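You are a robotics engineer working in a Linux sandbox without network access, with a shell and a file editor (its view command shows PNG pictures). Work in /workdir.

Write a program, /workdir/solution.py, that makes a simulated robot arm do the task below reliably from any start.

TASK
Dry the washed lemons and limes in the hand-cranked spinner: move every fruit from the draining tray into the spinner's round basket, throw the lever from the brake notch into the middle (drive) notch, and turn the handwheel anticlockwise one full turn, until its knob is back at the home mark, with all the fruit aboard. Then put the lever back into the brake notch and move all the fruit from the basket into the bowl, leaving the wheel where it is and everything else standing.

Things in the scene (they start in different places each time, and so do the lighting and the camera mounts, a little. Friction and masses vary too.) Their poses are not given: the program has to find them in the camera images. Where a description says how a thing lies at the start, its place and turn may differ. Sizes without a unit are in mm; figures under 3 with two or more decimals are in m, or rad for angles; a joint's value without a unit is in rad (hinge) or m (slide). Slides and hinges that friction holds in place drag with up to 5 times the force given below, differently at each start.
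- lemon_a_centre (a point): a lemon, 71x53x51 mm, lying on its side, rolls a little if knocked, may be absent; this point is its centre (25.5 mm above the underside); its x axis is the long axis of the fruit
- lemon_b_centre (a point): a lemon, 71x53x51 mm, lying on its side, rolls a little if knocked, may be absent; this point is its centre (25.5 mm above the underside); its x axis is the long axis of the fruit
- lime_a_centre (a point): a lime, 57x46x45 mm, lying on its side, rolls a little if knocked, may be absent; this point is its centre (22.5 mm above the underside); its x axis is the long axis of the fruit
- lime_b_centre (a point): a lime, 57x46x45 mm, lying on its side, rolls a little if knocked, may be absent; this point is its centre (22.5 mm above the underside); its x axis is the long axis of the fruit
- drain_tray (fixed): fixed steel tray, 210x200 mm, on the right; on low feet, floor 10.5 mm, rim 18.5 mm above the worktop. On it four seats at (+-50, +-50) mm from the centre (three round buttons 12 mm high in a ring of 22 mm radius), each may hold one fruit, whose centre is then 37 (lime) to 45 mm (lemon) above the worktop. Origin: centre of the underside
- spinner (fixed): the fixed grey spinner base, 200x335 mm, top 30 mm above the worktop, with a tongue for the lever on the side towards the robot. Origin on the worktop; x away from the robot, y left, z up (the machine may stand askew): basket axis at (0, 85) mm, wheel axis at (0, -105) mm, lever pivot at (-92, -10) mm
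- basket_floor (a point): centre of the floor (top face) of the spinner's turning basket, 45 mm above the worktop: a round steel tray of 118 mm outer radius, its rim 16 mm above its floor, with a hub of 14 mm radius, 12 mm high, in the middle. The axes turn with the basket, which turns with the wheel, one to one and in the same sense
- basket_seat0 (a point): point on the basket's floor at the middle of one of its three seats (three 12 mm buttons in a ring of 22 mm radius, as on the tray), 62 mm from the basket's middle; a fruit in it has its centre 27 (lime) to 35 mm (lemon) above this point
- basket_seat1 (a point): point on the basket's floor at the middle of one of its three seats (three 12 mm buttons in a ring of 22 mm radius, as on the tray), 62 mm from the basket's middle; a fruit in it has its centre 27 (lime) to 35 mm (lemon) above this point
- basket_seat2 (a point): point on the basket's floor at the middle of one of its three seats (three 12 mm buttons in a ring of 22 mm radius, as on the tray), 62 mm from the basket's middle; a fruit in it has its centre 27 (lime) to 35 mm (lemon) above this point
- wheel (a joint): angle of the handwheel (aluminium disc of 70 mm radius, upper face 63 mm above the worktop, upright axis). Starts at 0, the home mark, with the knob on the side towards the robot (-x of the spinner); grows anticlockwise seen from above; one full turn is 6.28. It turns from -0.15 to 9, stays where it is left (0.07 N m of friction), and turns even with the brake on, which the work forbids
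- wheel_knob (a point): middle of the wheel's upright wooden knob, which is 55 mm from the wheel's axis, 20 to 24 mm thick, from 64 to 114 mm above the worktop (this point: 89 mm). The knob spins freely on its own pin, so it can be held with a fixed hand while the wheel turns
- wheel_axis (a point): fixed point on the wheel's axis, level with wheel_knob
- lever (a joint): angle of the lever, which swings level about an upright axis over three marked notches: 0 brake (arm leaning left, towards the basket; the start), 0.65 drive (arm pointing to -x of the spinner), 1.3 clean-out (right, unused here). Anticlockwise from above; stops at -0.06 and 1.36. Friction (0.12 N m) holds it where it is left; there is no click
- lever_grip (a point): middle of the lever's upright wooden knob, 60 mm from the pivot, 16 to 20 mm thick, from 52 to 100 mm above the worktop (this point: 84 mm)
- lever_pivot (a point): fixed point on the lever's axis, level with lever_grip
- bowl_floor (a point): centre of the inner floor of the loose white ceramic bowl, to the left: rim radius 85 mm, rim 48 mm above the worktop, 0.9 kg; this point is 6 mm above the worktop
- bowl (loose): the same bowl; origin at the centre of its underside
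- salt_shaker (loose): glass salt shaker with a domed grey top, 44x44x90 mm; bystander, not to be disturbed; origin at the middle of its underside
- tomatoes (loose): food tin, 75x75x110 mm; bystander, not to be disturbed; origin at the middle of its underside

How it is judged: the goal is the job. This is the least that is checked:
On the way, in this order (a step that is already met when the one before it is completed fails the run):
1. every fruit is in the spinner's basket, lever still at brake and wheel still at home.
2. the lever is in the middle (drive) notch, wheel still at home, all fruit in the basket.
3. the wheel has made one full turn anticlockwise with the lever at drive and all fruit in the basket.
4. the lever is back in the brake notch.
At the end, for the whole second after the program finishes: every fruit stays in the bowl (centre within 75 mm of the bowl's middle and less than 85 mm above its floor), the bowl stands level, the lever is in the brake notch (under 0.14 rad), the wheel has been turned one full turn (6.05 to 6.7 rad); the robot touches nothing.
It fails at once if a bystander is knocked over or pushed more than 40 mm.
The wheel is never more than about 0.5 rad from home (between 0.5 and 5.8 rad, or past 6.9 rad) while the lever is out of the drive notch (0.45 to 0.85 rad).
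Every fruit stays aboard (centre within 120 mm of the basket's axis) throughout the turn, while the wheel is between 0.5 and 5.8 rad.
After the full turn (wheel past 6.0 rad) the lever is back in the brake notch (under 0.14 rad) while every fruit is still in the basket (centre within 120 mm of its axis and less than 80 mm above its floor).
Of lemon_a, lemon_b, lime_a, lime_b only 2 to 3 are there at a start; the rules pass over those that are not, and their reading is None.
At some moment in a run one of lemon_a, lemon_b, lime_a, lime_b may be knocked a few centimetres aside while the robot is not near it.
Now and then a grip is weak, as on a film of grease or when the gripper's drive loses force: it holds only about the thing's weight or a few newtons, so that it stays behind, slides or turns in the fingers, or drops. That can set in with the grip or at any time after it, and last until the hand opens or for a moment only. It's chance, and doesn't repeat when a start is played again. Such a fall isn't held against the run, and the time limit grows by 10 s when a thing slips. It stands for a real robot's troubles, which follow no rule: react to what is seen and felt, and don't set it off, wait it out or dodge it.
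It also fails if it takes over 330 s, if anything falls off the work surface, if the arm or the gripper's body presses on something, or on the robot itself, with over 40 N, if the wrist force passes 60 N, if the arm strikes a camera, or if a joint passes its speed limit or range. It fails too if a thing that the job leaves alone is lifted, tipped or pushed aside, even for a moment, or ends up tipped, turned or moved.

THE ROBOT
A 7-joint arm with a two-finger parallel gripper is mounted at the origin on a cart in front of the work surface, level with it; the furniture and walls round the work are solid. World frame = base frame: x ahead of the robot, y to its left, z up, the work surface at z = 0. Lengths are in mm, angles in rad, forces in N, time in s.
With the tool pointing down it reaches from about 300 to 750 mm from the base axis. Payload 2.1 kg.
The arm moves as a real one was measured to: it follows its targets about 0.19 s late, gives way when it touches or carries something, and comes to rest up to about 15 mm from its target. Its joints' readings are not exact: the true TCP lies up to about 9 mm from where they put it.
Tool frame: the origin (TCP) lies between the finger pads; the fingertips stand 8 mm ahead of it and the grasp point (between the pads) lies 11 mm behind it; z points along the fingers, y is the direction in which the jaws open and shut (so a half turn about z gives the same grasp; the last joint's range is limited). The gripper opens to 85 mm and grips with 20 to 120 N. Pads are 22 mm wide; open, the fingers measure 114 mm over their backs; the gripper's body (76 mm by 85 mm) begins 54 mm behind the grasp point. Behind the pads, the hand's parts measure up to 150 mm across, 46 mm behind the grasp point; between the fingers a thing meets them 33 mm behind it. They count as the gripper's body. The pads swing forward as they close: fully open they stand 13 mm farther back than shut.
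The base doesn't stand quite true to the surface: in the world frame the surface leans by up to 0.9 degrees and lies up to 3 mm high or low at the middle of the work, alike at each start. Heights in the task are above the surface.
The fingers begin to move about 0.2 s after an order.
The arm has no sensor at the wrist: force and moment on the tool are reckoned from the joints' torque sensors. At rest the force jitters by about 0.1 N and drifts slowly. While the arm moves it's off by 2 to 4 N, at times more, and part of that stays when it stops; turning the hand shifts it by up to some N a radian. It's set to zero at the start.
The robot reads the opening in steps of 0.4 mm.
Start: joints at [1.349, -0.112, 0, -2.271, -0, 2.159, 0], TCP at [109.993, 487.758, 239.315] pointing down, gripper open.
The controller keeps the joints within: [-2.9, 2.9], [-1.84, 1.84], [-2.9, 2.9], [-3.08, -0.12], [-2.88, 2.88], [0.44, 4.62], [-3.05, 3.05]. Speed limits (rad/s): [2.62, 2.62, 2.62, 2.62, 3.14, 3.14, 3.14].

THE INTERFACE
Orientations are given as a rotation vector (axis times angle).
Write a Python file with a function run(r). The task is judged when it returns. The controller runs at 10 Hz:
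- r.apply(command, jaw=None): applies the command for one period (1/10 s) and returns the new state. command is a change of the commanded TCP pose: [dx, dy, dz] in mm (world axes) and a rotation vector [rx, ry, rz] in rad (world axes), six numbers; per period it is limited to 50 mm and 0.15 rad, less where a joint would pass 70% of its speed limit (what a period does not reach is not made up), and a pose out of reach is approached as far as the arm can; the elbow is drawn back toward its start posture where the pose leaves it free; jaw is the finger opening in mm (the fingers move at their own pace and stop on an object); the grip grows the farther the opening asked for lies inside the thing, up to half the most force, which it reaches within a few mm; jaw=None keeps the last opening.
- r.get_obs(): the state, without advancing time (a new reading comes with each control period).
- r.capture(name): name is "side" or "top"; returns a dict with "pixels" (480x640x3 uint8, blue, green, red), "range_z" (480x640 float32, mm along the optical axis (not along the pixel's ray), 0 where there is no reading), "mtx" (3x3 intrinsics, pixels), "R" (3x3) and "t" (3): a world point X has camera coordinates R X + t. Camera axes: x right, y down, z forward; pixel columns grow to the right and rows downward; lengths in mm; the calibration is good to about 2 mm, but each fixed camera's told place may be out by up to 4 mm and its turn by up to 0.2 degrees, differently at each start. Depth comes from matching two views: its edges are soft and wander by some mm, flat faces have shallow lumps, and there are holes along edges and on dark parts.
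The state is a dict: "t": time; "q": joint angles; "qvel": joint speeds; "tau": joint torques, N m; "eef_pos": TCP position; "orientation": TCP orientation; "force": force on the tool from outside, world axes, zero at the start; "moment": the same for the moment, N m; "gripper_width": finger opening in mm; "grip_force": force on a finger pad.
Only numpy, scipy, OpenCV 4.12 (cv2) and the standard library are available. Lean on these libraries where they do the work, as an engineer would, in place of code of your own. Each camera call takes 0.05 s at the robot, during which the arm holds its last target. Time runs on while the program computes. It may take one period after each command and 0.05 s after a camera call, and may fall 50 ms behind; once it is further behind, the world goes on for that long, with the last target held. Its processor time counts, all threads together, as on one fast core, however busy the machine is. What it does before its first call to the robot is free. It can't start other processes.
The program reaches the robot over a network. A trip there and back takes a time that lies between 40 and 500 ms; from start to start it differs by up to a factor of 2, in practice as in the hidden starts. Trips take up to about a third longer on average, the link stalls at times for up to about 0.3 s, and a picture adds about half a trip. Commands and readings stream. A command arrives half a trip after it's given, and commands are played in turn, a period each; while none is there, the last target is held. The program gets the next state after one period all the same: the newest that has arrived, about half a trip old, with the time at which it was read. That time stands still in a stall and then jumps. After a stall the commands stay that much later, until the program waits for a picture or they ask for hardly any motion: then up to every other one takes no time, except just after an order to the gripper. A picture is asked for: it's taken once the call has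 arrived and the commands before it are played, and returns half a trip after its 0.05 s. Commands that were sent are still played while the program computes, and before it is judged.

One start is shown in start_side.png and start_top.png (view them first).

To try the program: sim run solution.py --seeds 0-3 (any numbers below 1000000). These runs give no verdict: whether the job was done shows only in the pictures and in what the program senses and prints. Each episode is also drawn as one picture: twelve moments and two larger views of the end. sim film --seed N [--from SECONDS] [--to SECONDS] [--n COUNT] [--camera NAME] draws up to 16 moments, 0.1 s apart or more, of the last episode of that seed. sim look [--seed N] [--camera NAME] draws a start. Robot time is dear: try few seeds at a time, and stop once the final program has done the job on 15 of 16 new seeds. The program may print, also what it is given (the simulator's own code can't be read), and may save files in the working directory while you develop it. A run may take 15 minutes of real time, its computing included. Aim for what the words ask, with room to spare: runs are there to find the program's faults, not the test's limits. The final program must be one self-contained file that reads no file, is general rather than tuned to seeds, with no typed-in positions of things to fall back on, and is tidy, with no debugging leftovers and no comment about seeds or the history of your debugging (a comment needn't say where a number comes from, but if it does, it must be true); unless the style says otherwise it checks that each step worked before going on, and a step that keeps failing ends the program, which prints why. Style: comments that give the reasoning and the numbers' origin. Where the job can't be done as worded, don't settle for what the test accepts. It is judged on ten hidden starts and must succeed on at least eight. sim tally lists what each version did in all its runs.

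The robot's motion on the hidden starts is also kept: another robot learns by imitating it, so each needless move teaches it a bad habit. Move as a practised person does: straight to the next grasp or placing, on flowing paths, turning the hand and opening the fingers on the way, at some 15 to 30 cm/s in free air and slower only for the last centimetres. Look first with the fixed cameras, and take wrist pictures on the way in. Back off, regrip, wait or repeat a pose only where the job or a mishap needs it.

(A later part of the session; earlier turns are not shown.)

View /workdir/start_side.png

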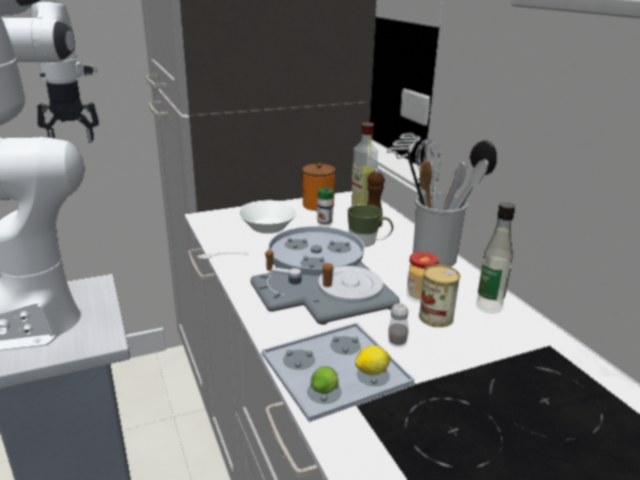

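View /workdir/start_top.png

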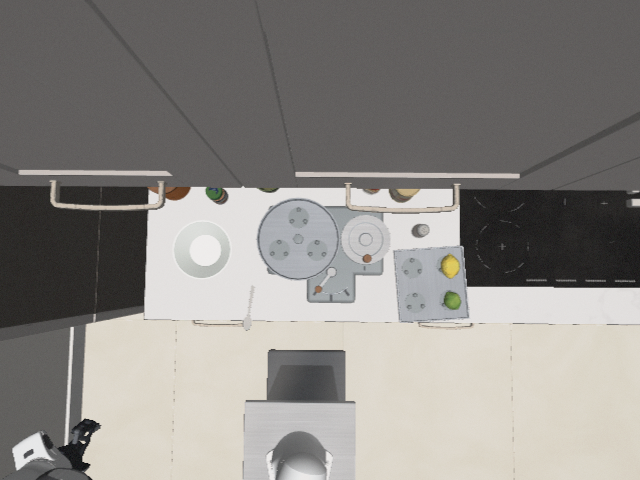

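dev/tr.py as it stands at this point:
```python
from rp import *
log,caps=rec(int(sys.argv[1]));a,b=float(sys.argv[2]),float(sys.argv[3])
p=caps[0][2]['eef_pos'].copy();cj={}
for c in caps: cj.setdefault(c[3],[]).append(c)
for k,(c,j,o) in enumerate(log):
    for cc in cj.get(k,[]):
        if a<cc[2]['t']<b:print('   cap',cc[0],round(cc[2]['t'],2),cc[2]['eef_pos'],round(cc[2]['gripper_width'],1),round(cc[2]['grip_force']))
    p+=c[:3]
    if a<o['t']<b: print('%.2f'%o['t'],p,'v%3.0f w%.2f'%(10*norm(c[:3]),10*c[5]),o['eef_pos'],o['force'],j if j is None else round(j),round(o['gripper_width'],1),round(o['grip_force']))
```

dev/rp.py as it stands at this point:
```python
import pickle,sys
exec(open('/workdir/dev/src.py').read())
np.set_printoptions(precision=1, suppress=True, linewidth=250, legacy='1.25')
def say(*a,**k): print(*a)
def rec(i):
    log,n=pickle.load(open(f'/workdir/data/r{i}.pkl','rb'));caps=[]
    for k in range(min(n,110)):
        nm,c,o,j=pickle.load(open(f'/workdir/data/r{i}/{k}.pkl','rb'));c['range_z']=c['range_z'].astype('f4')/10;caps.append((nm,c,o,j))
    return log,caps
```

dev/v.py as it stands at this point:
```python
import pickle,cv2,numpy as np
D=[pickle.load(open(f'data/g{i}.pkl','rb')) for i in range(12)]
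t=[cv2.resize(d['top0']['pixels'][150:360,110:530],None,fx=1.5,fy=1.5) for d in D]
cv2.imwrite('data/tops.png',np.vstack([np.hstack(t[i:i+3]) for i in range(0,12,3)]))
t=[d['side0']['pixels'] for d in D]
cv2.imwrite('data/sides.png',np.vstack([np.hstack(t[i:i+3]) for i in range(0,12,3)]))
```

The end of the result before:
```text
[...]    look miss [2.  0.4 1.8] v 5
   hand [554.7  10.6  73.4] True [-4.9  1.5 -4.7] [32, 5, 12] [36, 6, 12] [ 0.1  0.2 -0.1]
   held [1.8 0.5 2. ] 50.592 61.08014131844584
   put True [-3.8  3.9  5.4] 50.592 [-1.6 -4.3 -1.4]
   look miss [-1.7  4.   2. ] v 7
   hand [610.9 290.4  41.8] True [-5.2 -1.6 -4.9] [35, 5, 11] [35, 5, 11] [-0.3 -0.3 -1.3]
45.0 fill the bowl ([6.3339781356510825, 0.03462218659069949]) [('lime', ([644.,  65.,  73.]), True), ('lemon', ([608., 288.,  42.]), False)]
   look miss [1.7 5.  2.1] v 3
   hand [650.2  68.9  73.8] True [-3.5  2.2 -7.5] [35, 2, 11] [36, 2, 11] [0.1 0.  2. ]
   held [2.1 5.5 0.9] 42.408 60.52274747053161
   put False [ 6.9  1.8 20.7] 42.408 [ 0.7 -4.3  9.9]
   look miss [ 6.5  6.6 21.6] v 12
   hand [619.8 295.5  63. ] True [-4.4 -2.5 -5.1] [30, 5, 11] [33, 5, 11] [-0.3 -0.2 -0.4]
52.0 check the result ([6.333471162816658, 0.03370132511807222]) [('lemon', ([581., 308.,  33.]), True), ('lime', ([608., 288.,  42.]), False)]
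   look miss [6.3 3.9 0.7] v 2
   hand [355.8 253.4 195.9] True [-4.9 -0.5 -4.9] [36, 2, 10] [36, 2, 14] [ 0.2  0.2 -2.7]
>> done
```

```bash
cd /workdir; python3 dev/tr.py 4 9.3 11.2; grep -e travel -e ' sw ' data/r6.txt | cut -c1-150| awk 'NR<8 || NR%3==0 || /travel/'; python3 - <<'E'
import sys; sys.path.insert(0,'dev')
from rp import *
log,caps=rec(6)
v=np.array([o['qvel'] for c,j,o in log]);k=abs(v).max(1).argmax();print(log[k][2]['t'],v[k-3:k+4])
E
sim film --seed 6 --from 49.5 --to 53.5 --n 12;sim film --seed 4 --from 9.2 --to 11.2 --n 12
```

View /workdir/pics/film_22_6.png

```text
9.40 [593.9  35.   75.9] v 69 w0.00 [584.1  39.2  94.8] [2.5 6.1 0.4] None 41.3 61
9.50 [593.9  35.   73. ] v 30 w0.00 [584.3  38.8  85.5] [ 2.8  4.3 -0.3] None 41.3 61
9.60 [593.9  35.   73. ] v  0 w0.00 [584.7  38.5  79.3] [3.3 3.3 3.1] None 41.3 61
9.69 [593.9  35.   73. ] v  0 w0.00 [586.1  38.2  79.1] [4.5 4.3 3.2] None 41.3 61
9.80 [593.9  35.   73. ] v  0 w0.00 [586.2  38.2  79. ] [4.  3.9 3.4] None 41.3 61
9.90 [593.9  35.   73. ] v  0 w0.00 [586.2  38.2  79. ] [3.9 3.9 3.2] None 41.3 61
9.98 [593.9  35.   73. ] v  0 w0.00 [586.2  38.2  79. ] [4.1 3.9 3.3] None 41.3 61
10.10 [597.6  31.6  66.9] v 78 w0.00 [586.3  38.2  79. ] [4.1 4.4 3.1] None 41.3 61
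10.20 [597.6  31.6  66.9] v  0 w0.00 [586.3  38.1  79. ] [3.9 4.8 3.4] None 41.3 61
10.30 [597.6  31.6  66.9] v  0 w0.00 [587.   37.5  78.8] [1.9 4.5 7. ] None 41.3 61
10.39 [597.6  31.6  66.9] v  0 w0.00 [589.   36.1  78.8] [1.6 3.6 6.2] 57 41.3 61
   cap top 10.62 [591.8  34.5  78.7] 42.0 41
   cap side 10.83 [590.1  33.8  70. ] 57.3 0
10.93 [597.6  31.6  69.9] v 30 w0.00 [589.8  33.7  67. ] [3.4 6.8 0.5] None 57.3 0
11.03 [597.6  31.6  78.9] v 90 w0.00 [589.9  33.7  66.2] [3.5 5.9 1. ] None 57.3 0
11.13 [597.6  31.6  93.8] v149 w0.00 [590.5  33.7  66.7] [2.4 5.8 0.7] None 57.3 0
   travel 0.4 False [109.9 487.2 233. ] [ 550.8 -315.7   95.3] yaw 1.58 by 0.23 38 off [-0. -0. -5.]
   travel 5.67 True [ 552.3 -314.6   93.4] [ 550.8 -315.7   33.3] yaw 1.58 by 0.00 9 off [-2.   3.1 -6.8]
   travel 7.31 True [ 553.6 -317.8   33.3] [544.9  11.8  70.1] yaw 2.56 by 0.98 24 off [-2.5  3.  -6.8]
   travel 10.47 False [546.8  10.   71.5] [ 549.2 -414.5   93.7] yaw 0.54 by -2.03 27 off [-2.5  3.  -6.8]
   travel 13.44 True [ 552.4 -416.9   93.7] [ 549.2 -414.5   31.7] yaw 0.54 by 0.00 9 off [-2.7  3.  -6.8]
   travel 15.33 True [ 552.  -416.3   31.5] [640.8  60.5  68.9] yaw 1.52 by 0.98 30 off [-4.6  1.3 -5.4]
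   travel 19.3 True [645.   60.5  70. ] [435.6  10.   85. ] yaw 2.47 by 0.95 21 off [-4.5  1.3 -5.3]
      sw 22.51 lead 0.14 ang 0.01 r 60.5 z 84.7 [-7.   0.8  3.2] 17.5 59
      sw 22.80 lead 0.53 ang 0.08 r 60.1 z 84.6 [-7.   1.8  8. ] 17.5 59
      sw 23.12 lead 0.67 ang 0.46 r 58.9 z 84.6 [-5.1  4.1  1.7] 17.5 58
      sw 23.41 lead 0.74 ang 0.54 r 58.8 z 84.4 [-5.3  2.   0.7] 17.5 58
      sw 23.71 lead 0.77 ang 0.61 r 58.9 z 84.0 [-1.5  1.5 -7.5] 17.5 59
   travel 24.2 True [423.9 -22.8  84.9] [ 515.4 -123.1   99. ] yaw -0.04 by -3.26 35 off [-4.   1.7 -5.6]
      sw 28.71 lead -0.06 ang -0.10 r 55.1 z 100.5 [-3.6 -3.8  3.3] 20.8 59
      sw 29.01 lead 0.35 ang -0.10 r 55.2 z 100.5 [-3.1 -2.6  4.4] 20.8 60
      sw 29.31 lead 1.05 ang 0.11 r 54.6 z 100.6 [-2.9  2.  -0.1] 20.8 59
      sw 29.62 lead 1.76 ang 0.79 r 52.7 z 100.6 [-1.9 -1.5 -1. ] 20.8 59
      sw 29.91 lead 2.47 ang 1.48 r 51.6 z 100.7 [-5.7 -4.3 -0.5] 20.8 59
      sw 30.21 lead 3.18 ang 2.28 r 52.2 z 100.9 [-1.3 -7.8 -0.5] 20.8 59
      sw 30.52 lead 3.89 ang 3.12 r 54.4 z 101.1 [-4.  -6.2  6.7] 20.8 60
      sw 30.81 lead 4.60 ang 3.74 r 56.1 z 101.4 [ 0.1 -7.2  4.5] 20.8 60
      sw 31.12 lead 5.31 ang 4.30 r 57.1 z 101.4 [ 2.  -5.2  1.9] 20.8 60
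      sw 31.42 lead 6.00 ang 4.80 r 57.5 z 101.1 [ 3.1 -1.3  1.5] 20.8 60
      sw 31.72 lead 6.33 ang 5.45 r 56.9 z 100.9 [-0.7  1.8  2.8] 20.8 60
      sw 32.00 lead 6.46 ang 6.00 r 55.7 z 100.7 [-1.1  0.4  3.2] 20.8 60
      sw 32.31 lead 6.53 ang 6.19 r 55.3 z 100.8 [-0.5 -0.9 -0.6] 20.8 59
   travel 33.01 True [ 515.4 -122.1   98.8] [422.7 -25.6  85. ] yaw -0.03 by 0.02 17 off [-4.4  1.5 -5.4]
      sw 36.62 lead 0.38 ang 0.63 r 58.8 z 87.5 [-1.  -2.4  3.6] 17.1 59
      sw 36.91 lead 0.08 ang 0.40 r 59.5 z 87.6 [-0.5 -5.   0.6] 17.1 59
      sw 37.20 lead -0.00 ang 0.11 r 60.6 z 87.6 [ 0.6 -5.2 -0.5] 17.1 59
   travel 37.82 False [434.9  10.7  82.7] [548.3  11.5 128.5] yaw -0.58 by 0.13 13 off [-4.4  1.4 -5.1]
   travel 39.35 True [552.3  11.6 128.5] [548.3  11.5  66.5] yaw -0.58 by 0.00 9 off [-4.5  1.3 -5.1]
   travel 41.73 True [550.1   3.7  64.4] [608.1 287.6  35. ] yaw -0.58 by 0.00 23 off [-4.4  1.3 -4.8]
   travel 44.96 False [611.  286.6  34.8] [644.   64.9 129.2] yaw -1.46 by -0.88 17 off [-4.4  1.  -4.5]
   travel 46.9 True [648.   65.3 129.2] [644.   64.9  67.2] yaw -1.46 by 0.00 9 off [-4.4  1.  -4.5]
   travel 48.96 True [648.4  65.7  66. ] [608.1 287.6  36.4] yaw -0.58 by 0.88 21 off [-5.1 -1.3 -5. ]
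   travel 52.01 False [612.1 288.8  57.4] [345. 250. 190.] yaw -0.58 by 0.00 17 off [-4.5  0.6 -5.2]
23.5083 [[ 1.4 -0.  -1.4 -0.  -0.   0.  -0.4]
 [ 1.7 -0.  -1.7 -0.  -0.1  0.  -0.2]
 [ 1.8 -0.  -1.8 -0.  -0.2  0.  -0.1]
 [ 1.8 -0.  -1.8 -0.  -0.2  0.  -0. ]
 [ 1.6 -0.1 -1.6 -0.  -0.3  0.  -0. ]
 [ 1.3 -0.1 -1.3 -0.  -0.3  0.   0. ]
 [ 0.7 -0.1 -0.8 -0.  -0.2  0.  -0. ]]
picture: /workdir/pics/part_0_6.png
picture: /workdir/pics/part_1_4.png
```

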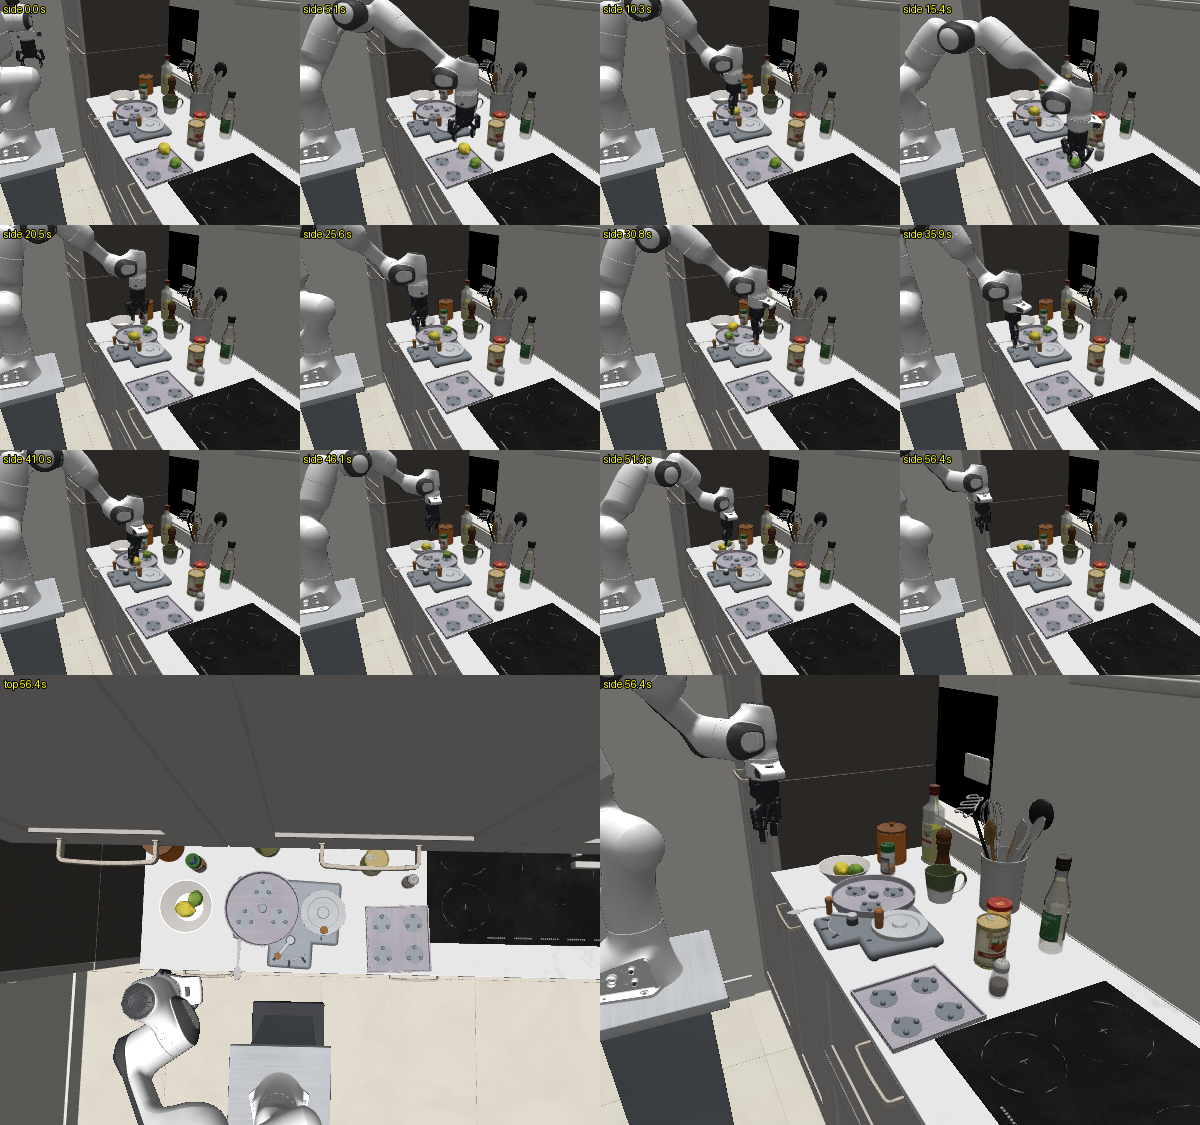

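View /workdir/pics/part_1_4.png

```bash
cd /workdir; cat > dev/ff.py <<'E'
from rp import *
log,caps=rec(int(sys.argv[1]));sc=Scene(caps[0][1],caps[1][1]);print('bowl',sc.bowl)
a,b=float(sys.argv[2]),float(sys.argv[3]);ims=[]
for k,(n,c,o,j) in enumerate(caps):
    if n!='side' or not a<o['t']<b:continue
    T=View(sc.top,caps[k-1][1]) if caps[k-1][0]=='top' else None;S=View(sc.side,c)
    print(k,round(o['t'],1),o['eef_pos'])
    F=find_fruit(T,S)
    for f in F:print('    ',f.kind.name,f.centre,round(np.degrees(wrap(f.axis,np.pi))),f.from_above,f.dev,round(sc.clutter_tree.query(f.centre)[0]))
    row=[]
    for V,sh,sl in((T,caps[k-1][1],np.s_[170:340,130:480]),(S,c,np.s_[160:420,150:470])):
        im=cv2.resize(sh['pixels'],None,fx=3,fy=3,interpolation=cv2.INTER_CUBIC)
        if V:
          for f in F:
            for p in V.camera.project(ring(0,1,16)*f.kind.half@about_z(f.axis).T+f.centre): cv2.circle(im,tuple((p*3+1).round().astype(int)),1,(0,0,255),-1)
        im=im[sl[0].start*3:sl[0].stop*3,sl[1].start*3:sl[1].stop*3]*(V is not None)
        row.append(cv2.resize(im,(im.shape[1]*510//im.shape[0],510)))
    ims.append(np.hstack(row))
cv2.imwrite('data/b.png',np.vstack(ims[:4]))
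E
python3 dev/ff.py 6 46 55
```

View /workdir/data/b.png

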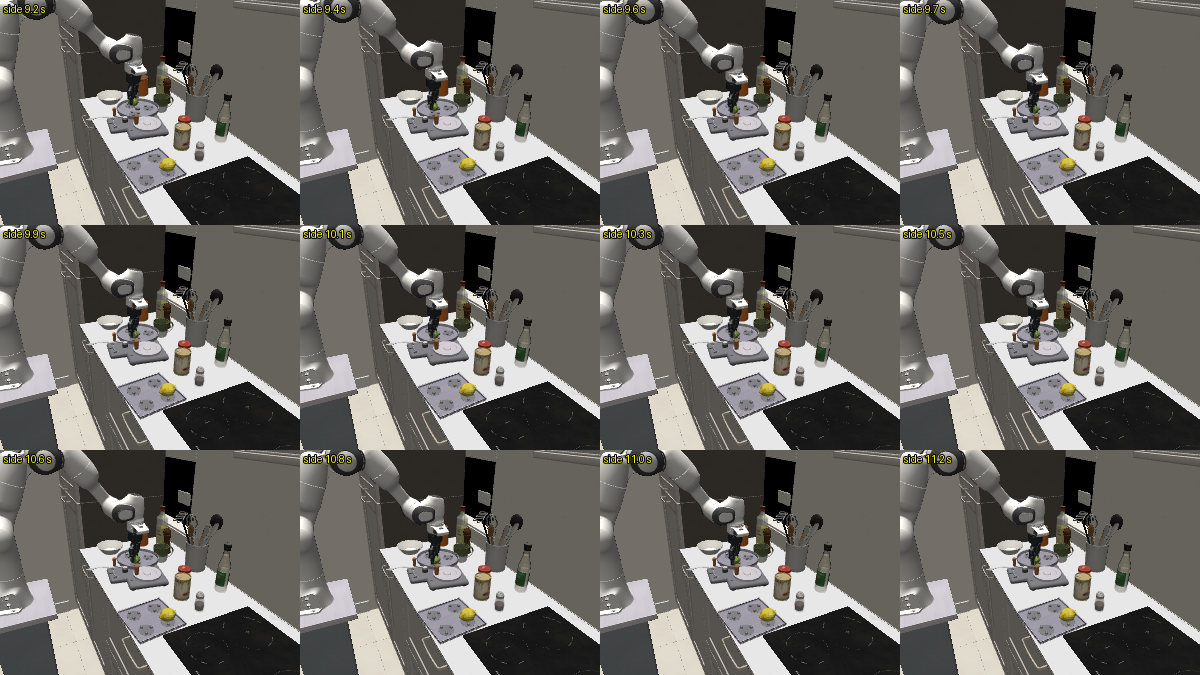

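```text
bowl [583. 304.   0.]
24 46.9 [650.6  62.9 140.6]
     lemon [ 738.8 -284.3   96.7] -20 False (array([0.6]), array([-0.6]), 'side') 7
     lemon [577.8 296.4  38. ] -59 False (array([0.9]), array([-3.9]), 'side') 133
     lime [642.3  60.9  75.5] -75 False (array([0.9]), array([-2.]), 'side') 103
26 49.0 [650.2  68.9  73.8]
     lemon [581.5 307.5  33.1] 85 True (array([1. , 0.8]), array([-1.7, -1.6])) 134
     lemon [ 737.9 -285.1   97.6] -23 False (array([0.6]), array([-0.7]), 'side') 5
     lime [642.6  61.1  75.4] -64 False (array([0.9]), array([-2.1]), 'side') 103
28 52.0 [619.8 295.5  63. ]
     lemon [ 742.2 -284.7   98.5] -31 False (array([0.6]), array([-3.4]), 'side') 5
     lemon [582.7 310.1  33.8] -64 False (array([0.8]), array([-3.2]), 'side') 134
     lime [622.5 287.3  46.9] -61 False (array([0.8]), array([-0.9]), 'side') 89
30 54.6 [355.8 253.4 195.9]
     lemon [573.7 310.8  35.1] 71 True (array([0.9, 0.8]), array([-2.1, -3.1])) 135
     lemon [ 740.3 -283.7   95.4] -15 False (array([0.6]), array([-1.1]), 'side') 8
     lime [608.  277.4  39.8] -15 True (array([1. , 0.5]), array([-1.9, -5.2])) 98
```

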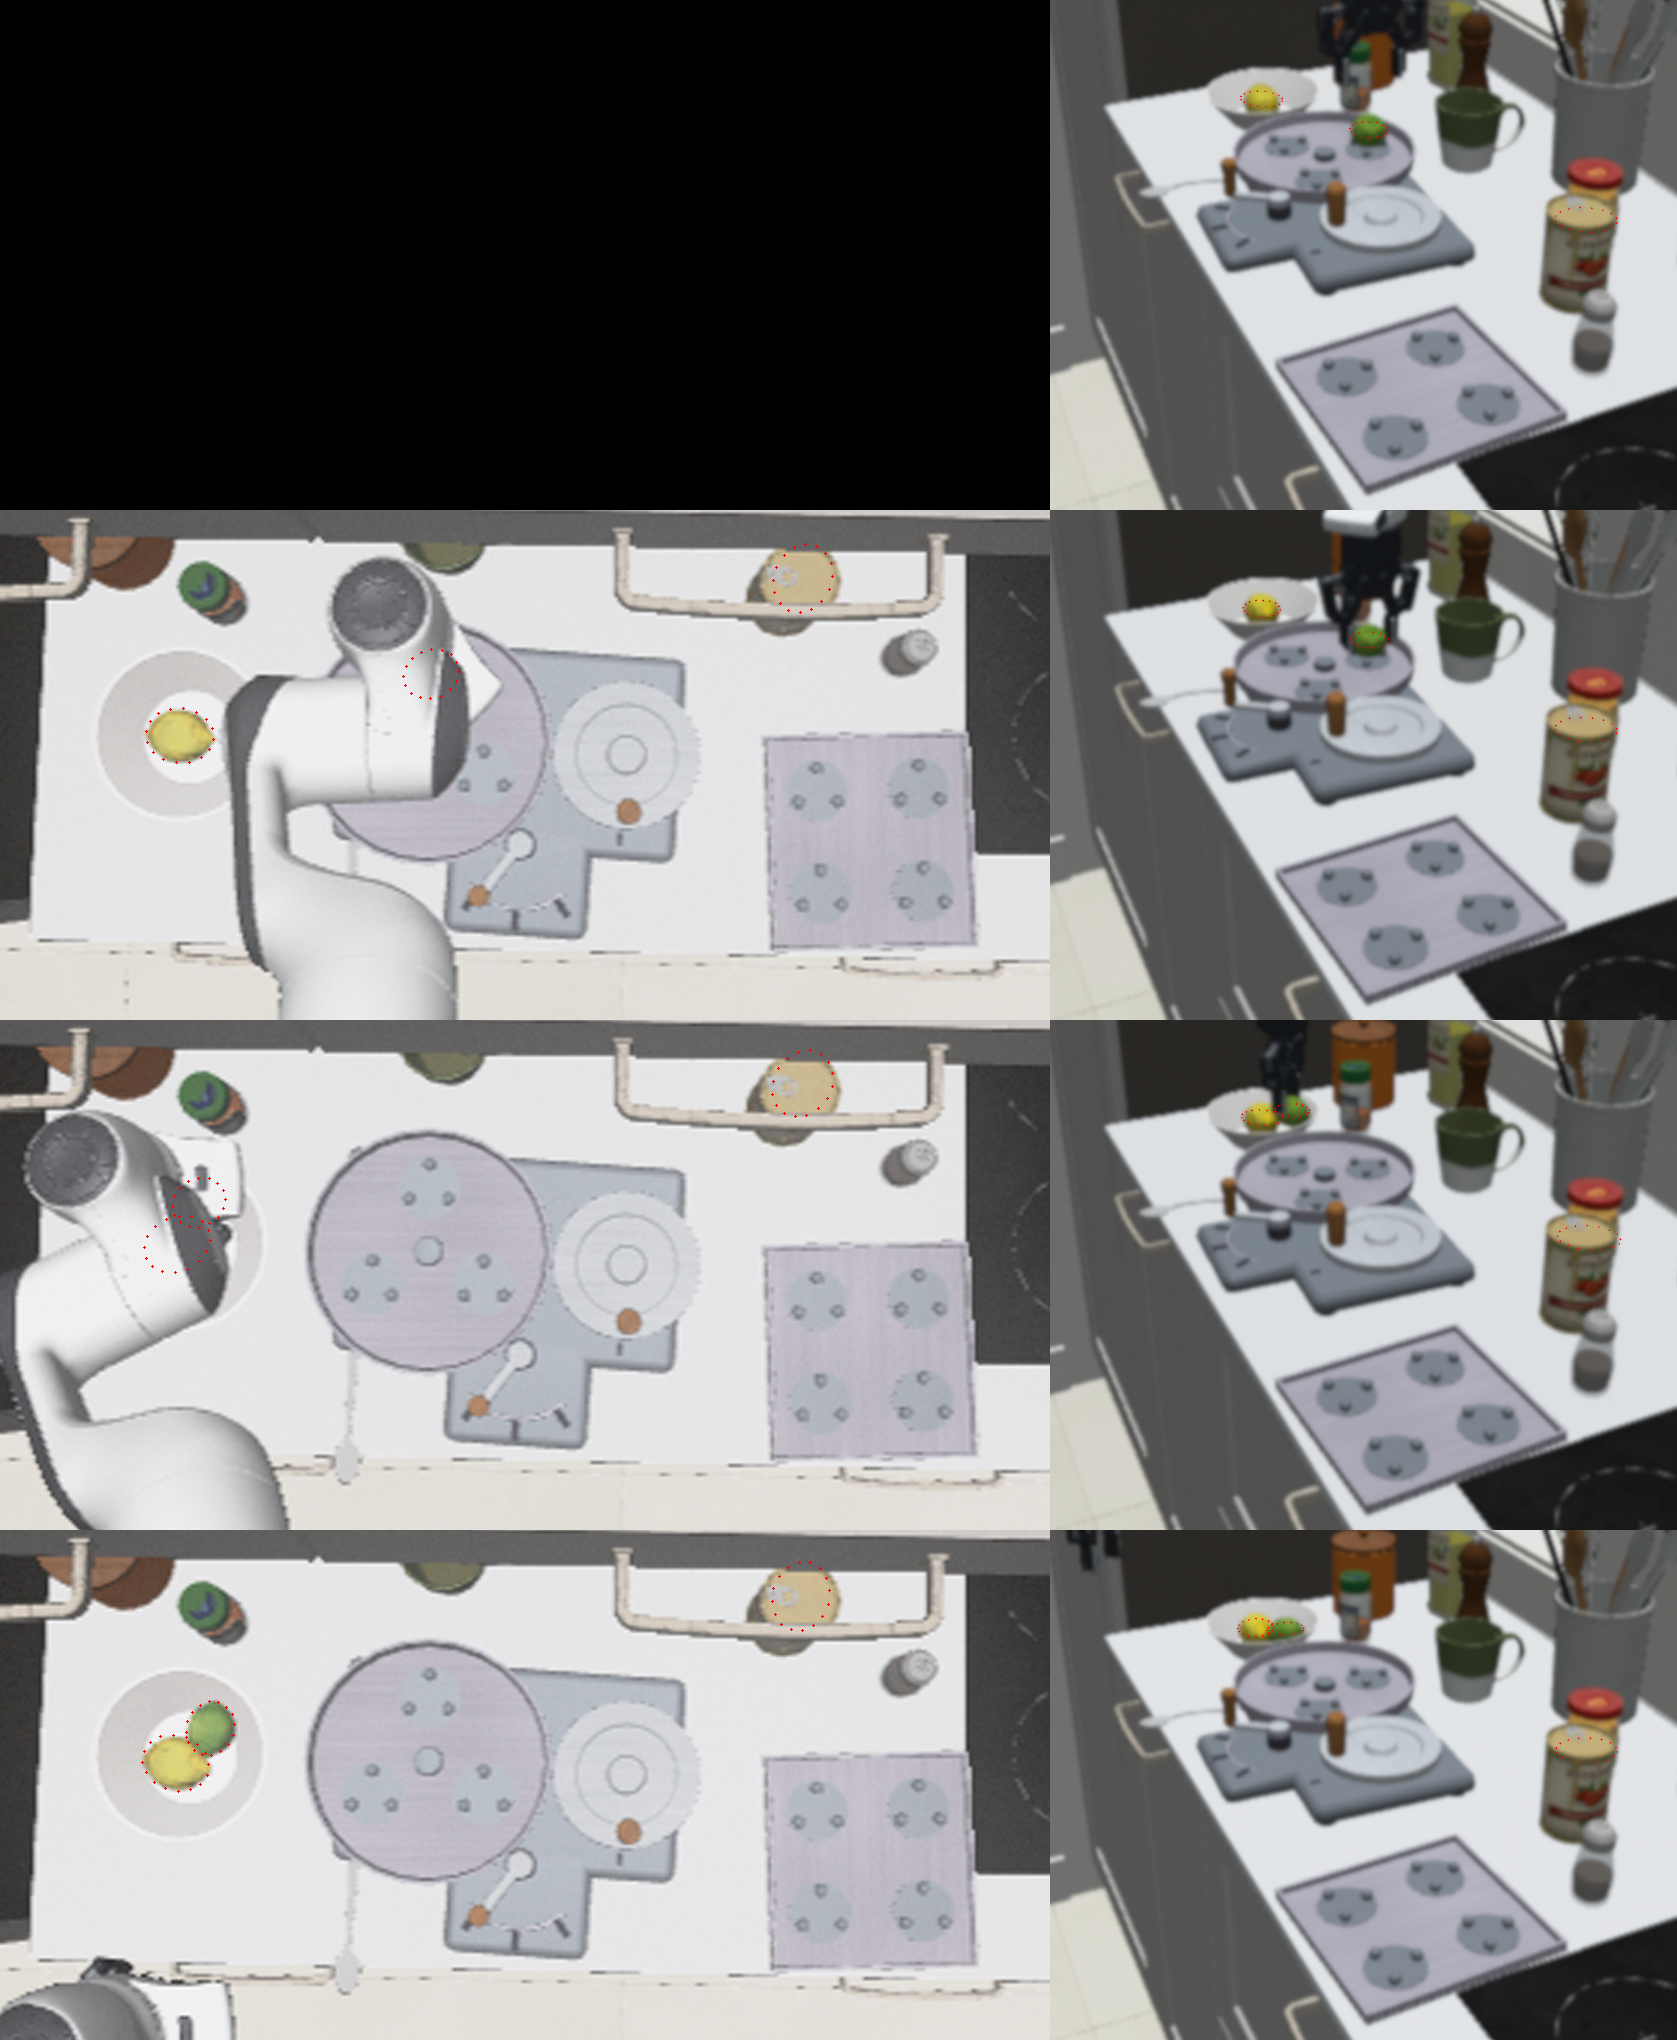

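```bash
cd /workdir; cat > dev/zoom.py <<'E'
from rp import *
# zoom on the hand in side pictures: record, capture indices
log,caps=rec(int(sys.argv[1]));sc=Scene(caps[0][1],caps[1][1]);a,b=map(float,sys.argv[2:4]);ims=[]
for k,(n,c,o,j) in enumerate(caps):
    if n!='side' or not a<o['t']<b:continue
    u=sc.side.project(o['eef_pos']);s=sc.side.pixel_size(o['eef_pos'])*2.2
    im=cv2.warpAffine(c['pixels'],np.array([[s,0,225-s*u[0]],[0,s,225-s*u[1]]]),(450,450),flags=cv2.INTER_CUBIC)
    cv2.putText(im,'%.1f'%o['t'],(5,20),0,.7,(0,0,255),2);ims.append(im)
ims=ims[:12];ims+=[ims[0]*0]*(-len(ims)%4)
cv2.imwrite('data/b.png',np.vstack([np.hstack(ims[i:i+4]) for i in range(0,len(ims),4)]))
E
python3 dev/zoom.py 4 1 20; python3 dev/tr.py 4 5.3 9.4 | cut -c1-110
cat > dev/hue.py <<'E'
from rp import *
import glob
out={}
def stats(sc,T,S):
    for f in find_fruit(T,S):
        for nm,V in(('top',T),('side',S)):
            if nm=='top' and not f.from_above: continue
            u,v=V.camera.project(f.centre).round().astype(int);w=np.s_[v-2:v+3,u-2:u+3]
            fake=f.centre[0]>670 and f.centre[1]<-150 or f.centre[0]>760
            if V.coloured(f.kind.hue)[w].mean()>.8: out.setdefault((f.kind.name,nm,fake),[]).append([np.median(x[w]) for x in(V.hue,V.saturation,V.value)])
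for i in range(12):
    d=pickle.load(open(f'data/g{i}.pkl','rb'));sc=Scene(d['top0'],d['side0']);stats(sc,View(sc.top,d['top0']),View(sc.side,d['side0']))
for i in map(int,sys.argv[1:]):
    log,caps=rec(i);sc=Scene(caps[0][1],caps[1][1])
    for k in range(len(caps)-1):
        if caps[k][0]=='top':stats(sc,View(sc.top,caps[k][1]),View(sc.side,caps[k+1][1]))
for k,v in sorted(out.items()):print(k,len(v),np.percentile(v,[0,5,50,100],axis=0).T.tolist())
E
python3 dev/hue.py 1 4 5 6
```

View /workdir/data/b.png

```text
5.33 [ 429.5 -317.7   95.2] v 26 w0.00 [ 425.7 -311.6   94.7] [1.8 4.5 0.3] None 69.9 0
5.43 [ 430.9 -319.9   87.8] v 78 w0.00 [ 425.9 -311.5   94.7] [1.4 5.1 0.4] None 69.9 0
5.53 [ 433.3 -323.6   75.6] v130 w0.00 [ 426.3 -311.3   94.5] [1.7 4.2 0.4] None 69.9 0
5.62 [ 434.1 -325.1   63.5] v122 w0.00 [ 427.  -311.3   93.8] [0.9 4.7 0.1] None 69.9 0
5.73 [ 434.1 -325.1   56. ] v 75 w0.00 [ 427.6 -313.2   89.4] [1.3 4.4 1.7] None 69.9 0
5.83 [ 434.1 -325.1   49.4] v 65 w0.00 [ 427.5 -315.8   81.7] [1.9 3.1 2. ] None 69.9 0
5.93 [ 434.1 -325.1   42.9] v 65 w0.00 [ 426.7 -318.4   69.5] [0.1 3.5 0.7] None 69.9 0
6.03 [ 434.1 -325.1   36.6] v 63 w0.00 [ 426.2 -319.5   58.6] [ 2.8  5.1 -1.6] None 69.9 0
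6.13 [ 434.1 -325.1   33.9] v 26 w0.00 [ 426.3 -319.7   49.9] [ 1.2  3.4 -0.6] None 69.9 0
6.23 [ 434.1 -325.1   33.9] v  0 w0.00 [ 426.7 -319.7   43.1] [2.3 3.1 2.2] None 69.9 0
6.33 [ 434.1 -325.1   33.9] v  0 w0.00 [ 427.  -319.6   37.8] [1.3 0.9 2.3] None 69.9 0
6.43 [ 434.1 -325.1   33.9] v  0 w0.00 [ 427.3 -319.6   34.7] [0.6 1.6 1.2] 22 69.9 0
   cap top 6.66 [ 428.8 -319.7   33.9] 68.4 0
   cap side 6.9 [ 429.7 -321.4   34.6] 42.4 60
7.00 [ 434.1 -325.1   36.9] v 30 w0.00 [ 429.7 -321.4   34.6] [1.4 3.1 4.1] None 42.4 60
7.10 [ 434.1 -325.    45.9] v 89 w0.00 [ 429.7 -321.4   34.6] [1.3 3.1 4.3] None 42.4 60
7.20 [ 434.3 -324.7   60.7] v149 w0.00 [ 429.8 -321.4   34.6] [1.2 3.2 3.8] None 42.4 60
7.30 [ 435.3 -322.2   81.4] v208 w-0.02 [ 430.  -321.5   35. ] [1.8 4.  0.6] None 42.4 61
7.40 [ 438.5 -314.8  106.8] v267 w-0.15 [ 431.5 -322.7   38.3] [ 1.2  4.  -2.7] None 42.4 61
7.49 [ 444.8 -300.6  130.3] v282 w-0.31 [ 434.4 -322.9   47.6] [ 0.3  4.1 -3.6] None 41.3 61
7.60 [ 453.8 -280.3  147.8] v283 w-0.45 [ 438.5 -321.6   66.7] [ 1.8  3.  -3.6] None 41.3 61
7.70 [ 464.7 -255.9  158.7] v288 w-0.57 [ 443.3 -316.6   90.7] [ 1.8  2.9 -1.9] None 41.3 61
7.80 [ 476.2 -230.   164. ] v288 w-0.66 [ 450.1 -305.   116.7] [ 2.6  1.3 -1.3] None 41.3 61
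7.90 [ 487.9 -203.7  165.3] v289 w-0.72 [ 460.  -285.7  139.4] [-0.2  3.   0.6] None 41.3 61
8.00 [ 499.6 -177.3  165.3] v289 w-0.77 [ 472.5 -260.4  155.2] [ 2.1  4.7 -0.3] None 41.3 61
8.10 [ 511.3 -150.9  165.3] v289 w-0.79 [ 485.4 -231.8  162.8] [ 1.2  2.1 -0.4] None 41.3 61
8.20 [ 523.1 -124.5  165.3] v289 w-0.78 [ 497.2 -202.7  163.9] [ 3.4  4.5 -0.7] None 41.3 61
8.28 [534.8 -98.1 165.3] v289 w-0.76 [ 505.5 -178.9  163.2] [ 1.1  3.4 -0.3] None 41.3 61
8.40 [546.5 -71.7 165.1] v289 w-0.70 [ 515.7 -146.5  162.9] [ 2.8  4.2 -1.2] None 41.3 61
8.49 [558.2 -45.3 163.5] v289 w-0.63 [ 522.7 -121.7  162.8] [ 2.   5.  -1.1] None 41.3 61
8.60 [569.8 -19.2 159.3] v289 w-0.53 [532.5 -93.2 163.2] [ 1.9  3.6 -0.5] None 41.3 61
8.70 [580.8   5.6 150.9] v284 w-0.40 [542.7 -67.2 163.5] [1.9 3.3 0.5] None 41.3 61
8.80 [588.8  23.6 138. ] v236 w-0.23 [553.5 -41.3 162.7] [3.1 3.  0.8] None 41.3 61
8.90 [593.   33.  121.9] v191 w-0.10 [564.2 -15.9 159.4] [3.4 3.6 2. ] None 41.3 61
8.99 [593.9  35.1 106.5] v156 w-0.02 [572.2   6.  152.9] [ 2.8  6.6 -0.7] None 41.3 61
9.09 [593.9  35.1  96.8] v 97 w0.00 [577.7  25.  141.5] [3.8 4.5 1.1] None 41.3 61
9.20 [593.9  35.1  89.8] v 70 w0.00 [581.8  36.5 125.1] [3.3 5.7 0.9] None 41.3 61
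9.30 [593.9  35.   82.8] v 70 w0.00 [583.7  39.5 108.5] [2.7 4.5 0. ] None 41.3 61
('lemon', 'side', False) 71 [[24.0, 25.0, 27.0, 28.0], [139.0, 154.0, 179.0, 230.0], [141.0, 149.0, 204.0, 221.0]]
('lemon', 'side', True) 21 [[21.0, 21.0, 21.0, 22.0], [98.0, 98.0, 99.0, 101.0], [185.0, 185.0, 187.0, 202.0]]
('lemon', 'top', False) 60 [[26.0, 26.0, 27.0, 28.0], [113.0, 115.9, 138.0, 144.0], [211.0, 212.95, 218.0, 220.0]]
('lime', 'side', False) 80 [[34.0, 36.0, 41.0, 45.0], [107.0, 136.0, 167.0, 174.0], [113.0, 123.0, 139.0, 181.0]]
('lime', 'top', False) 69 [[38.0, 39.0, 41.0, 44.0], [97.0, 98.4, 121.0, 125.0], [150.0, 155.0, 161.0, 174.0]]
```

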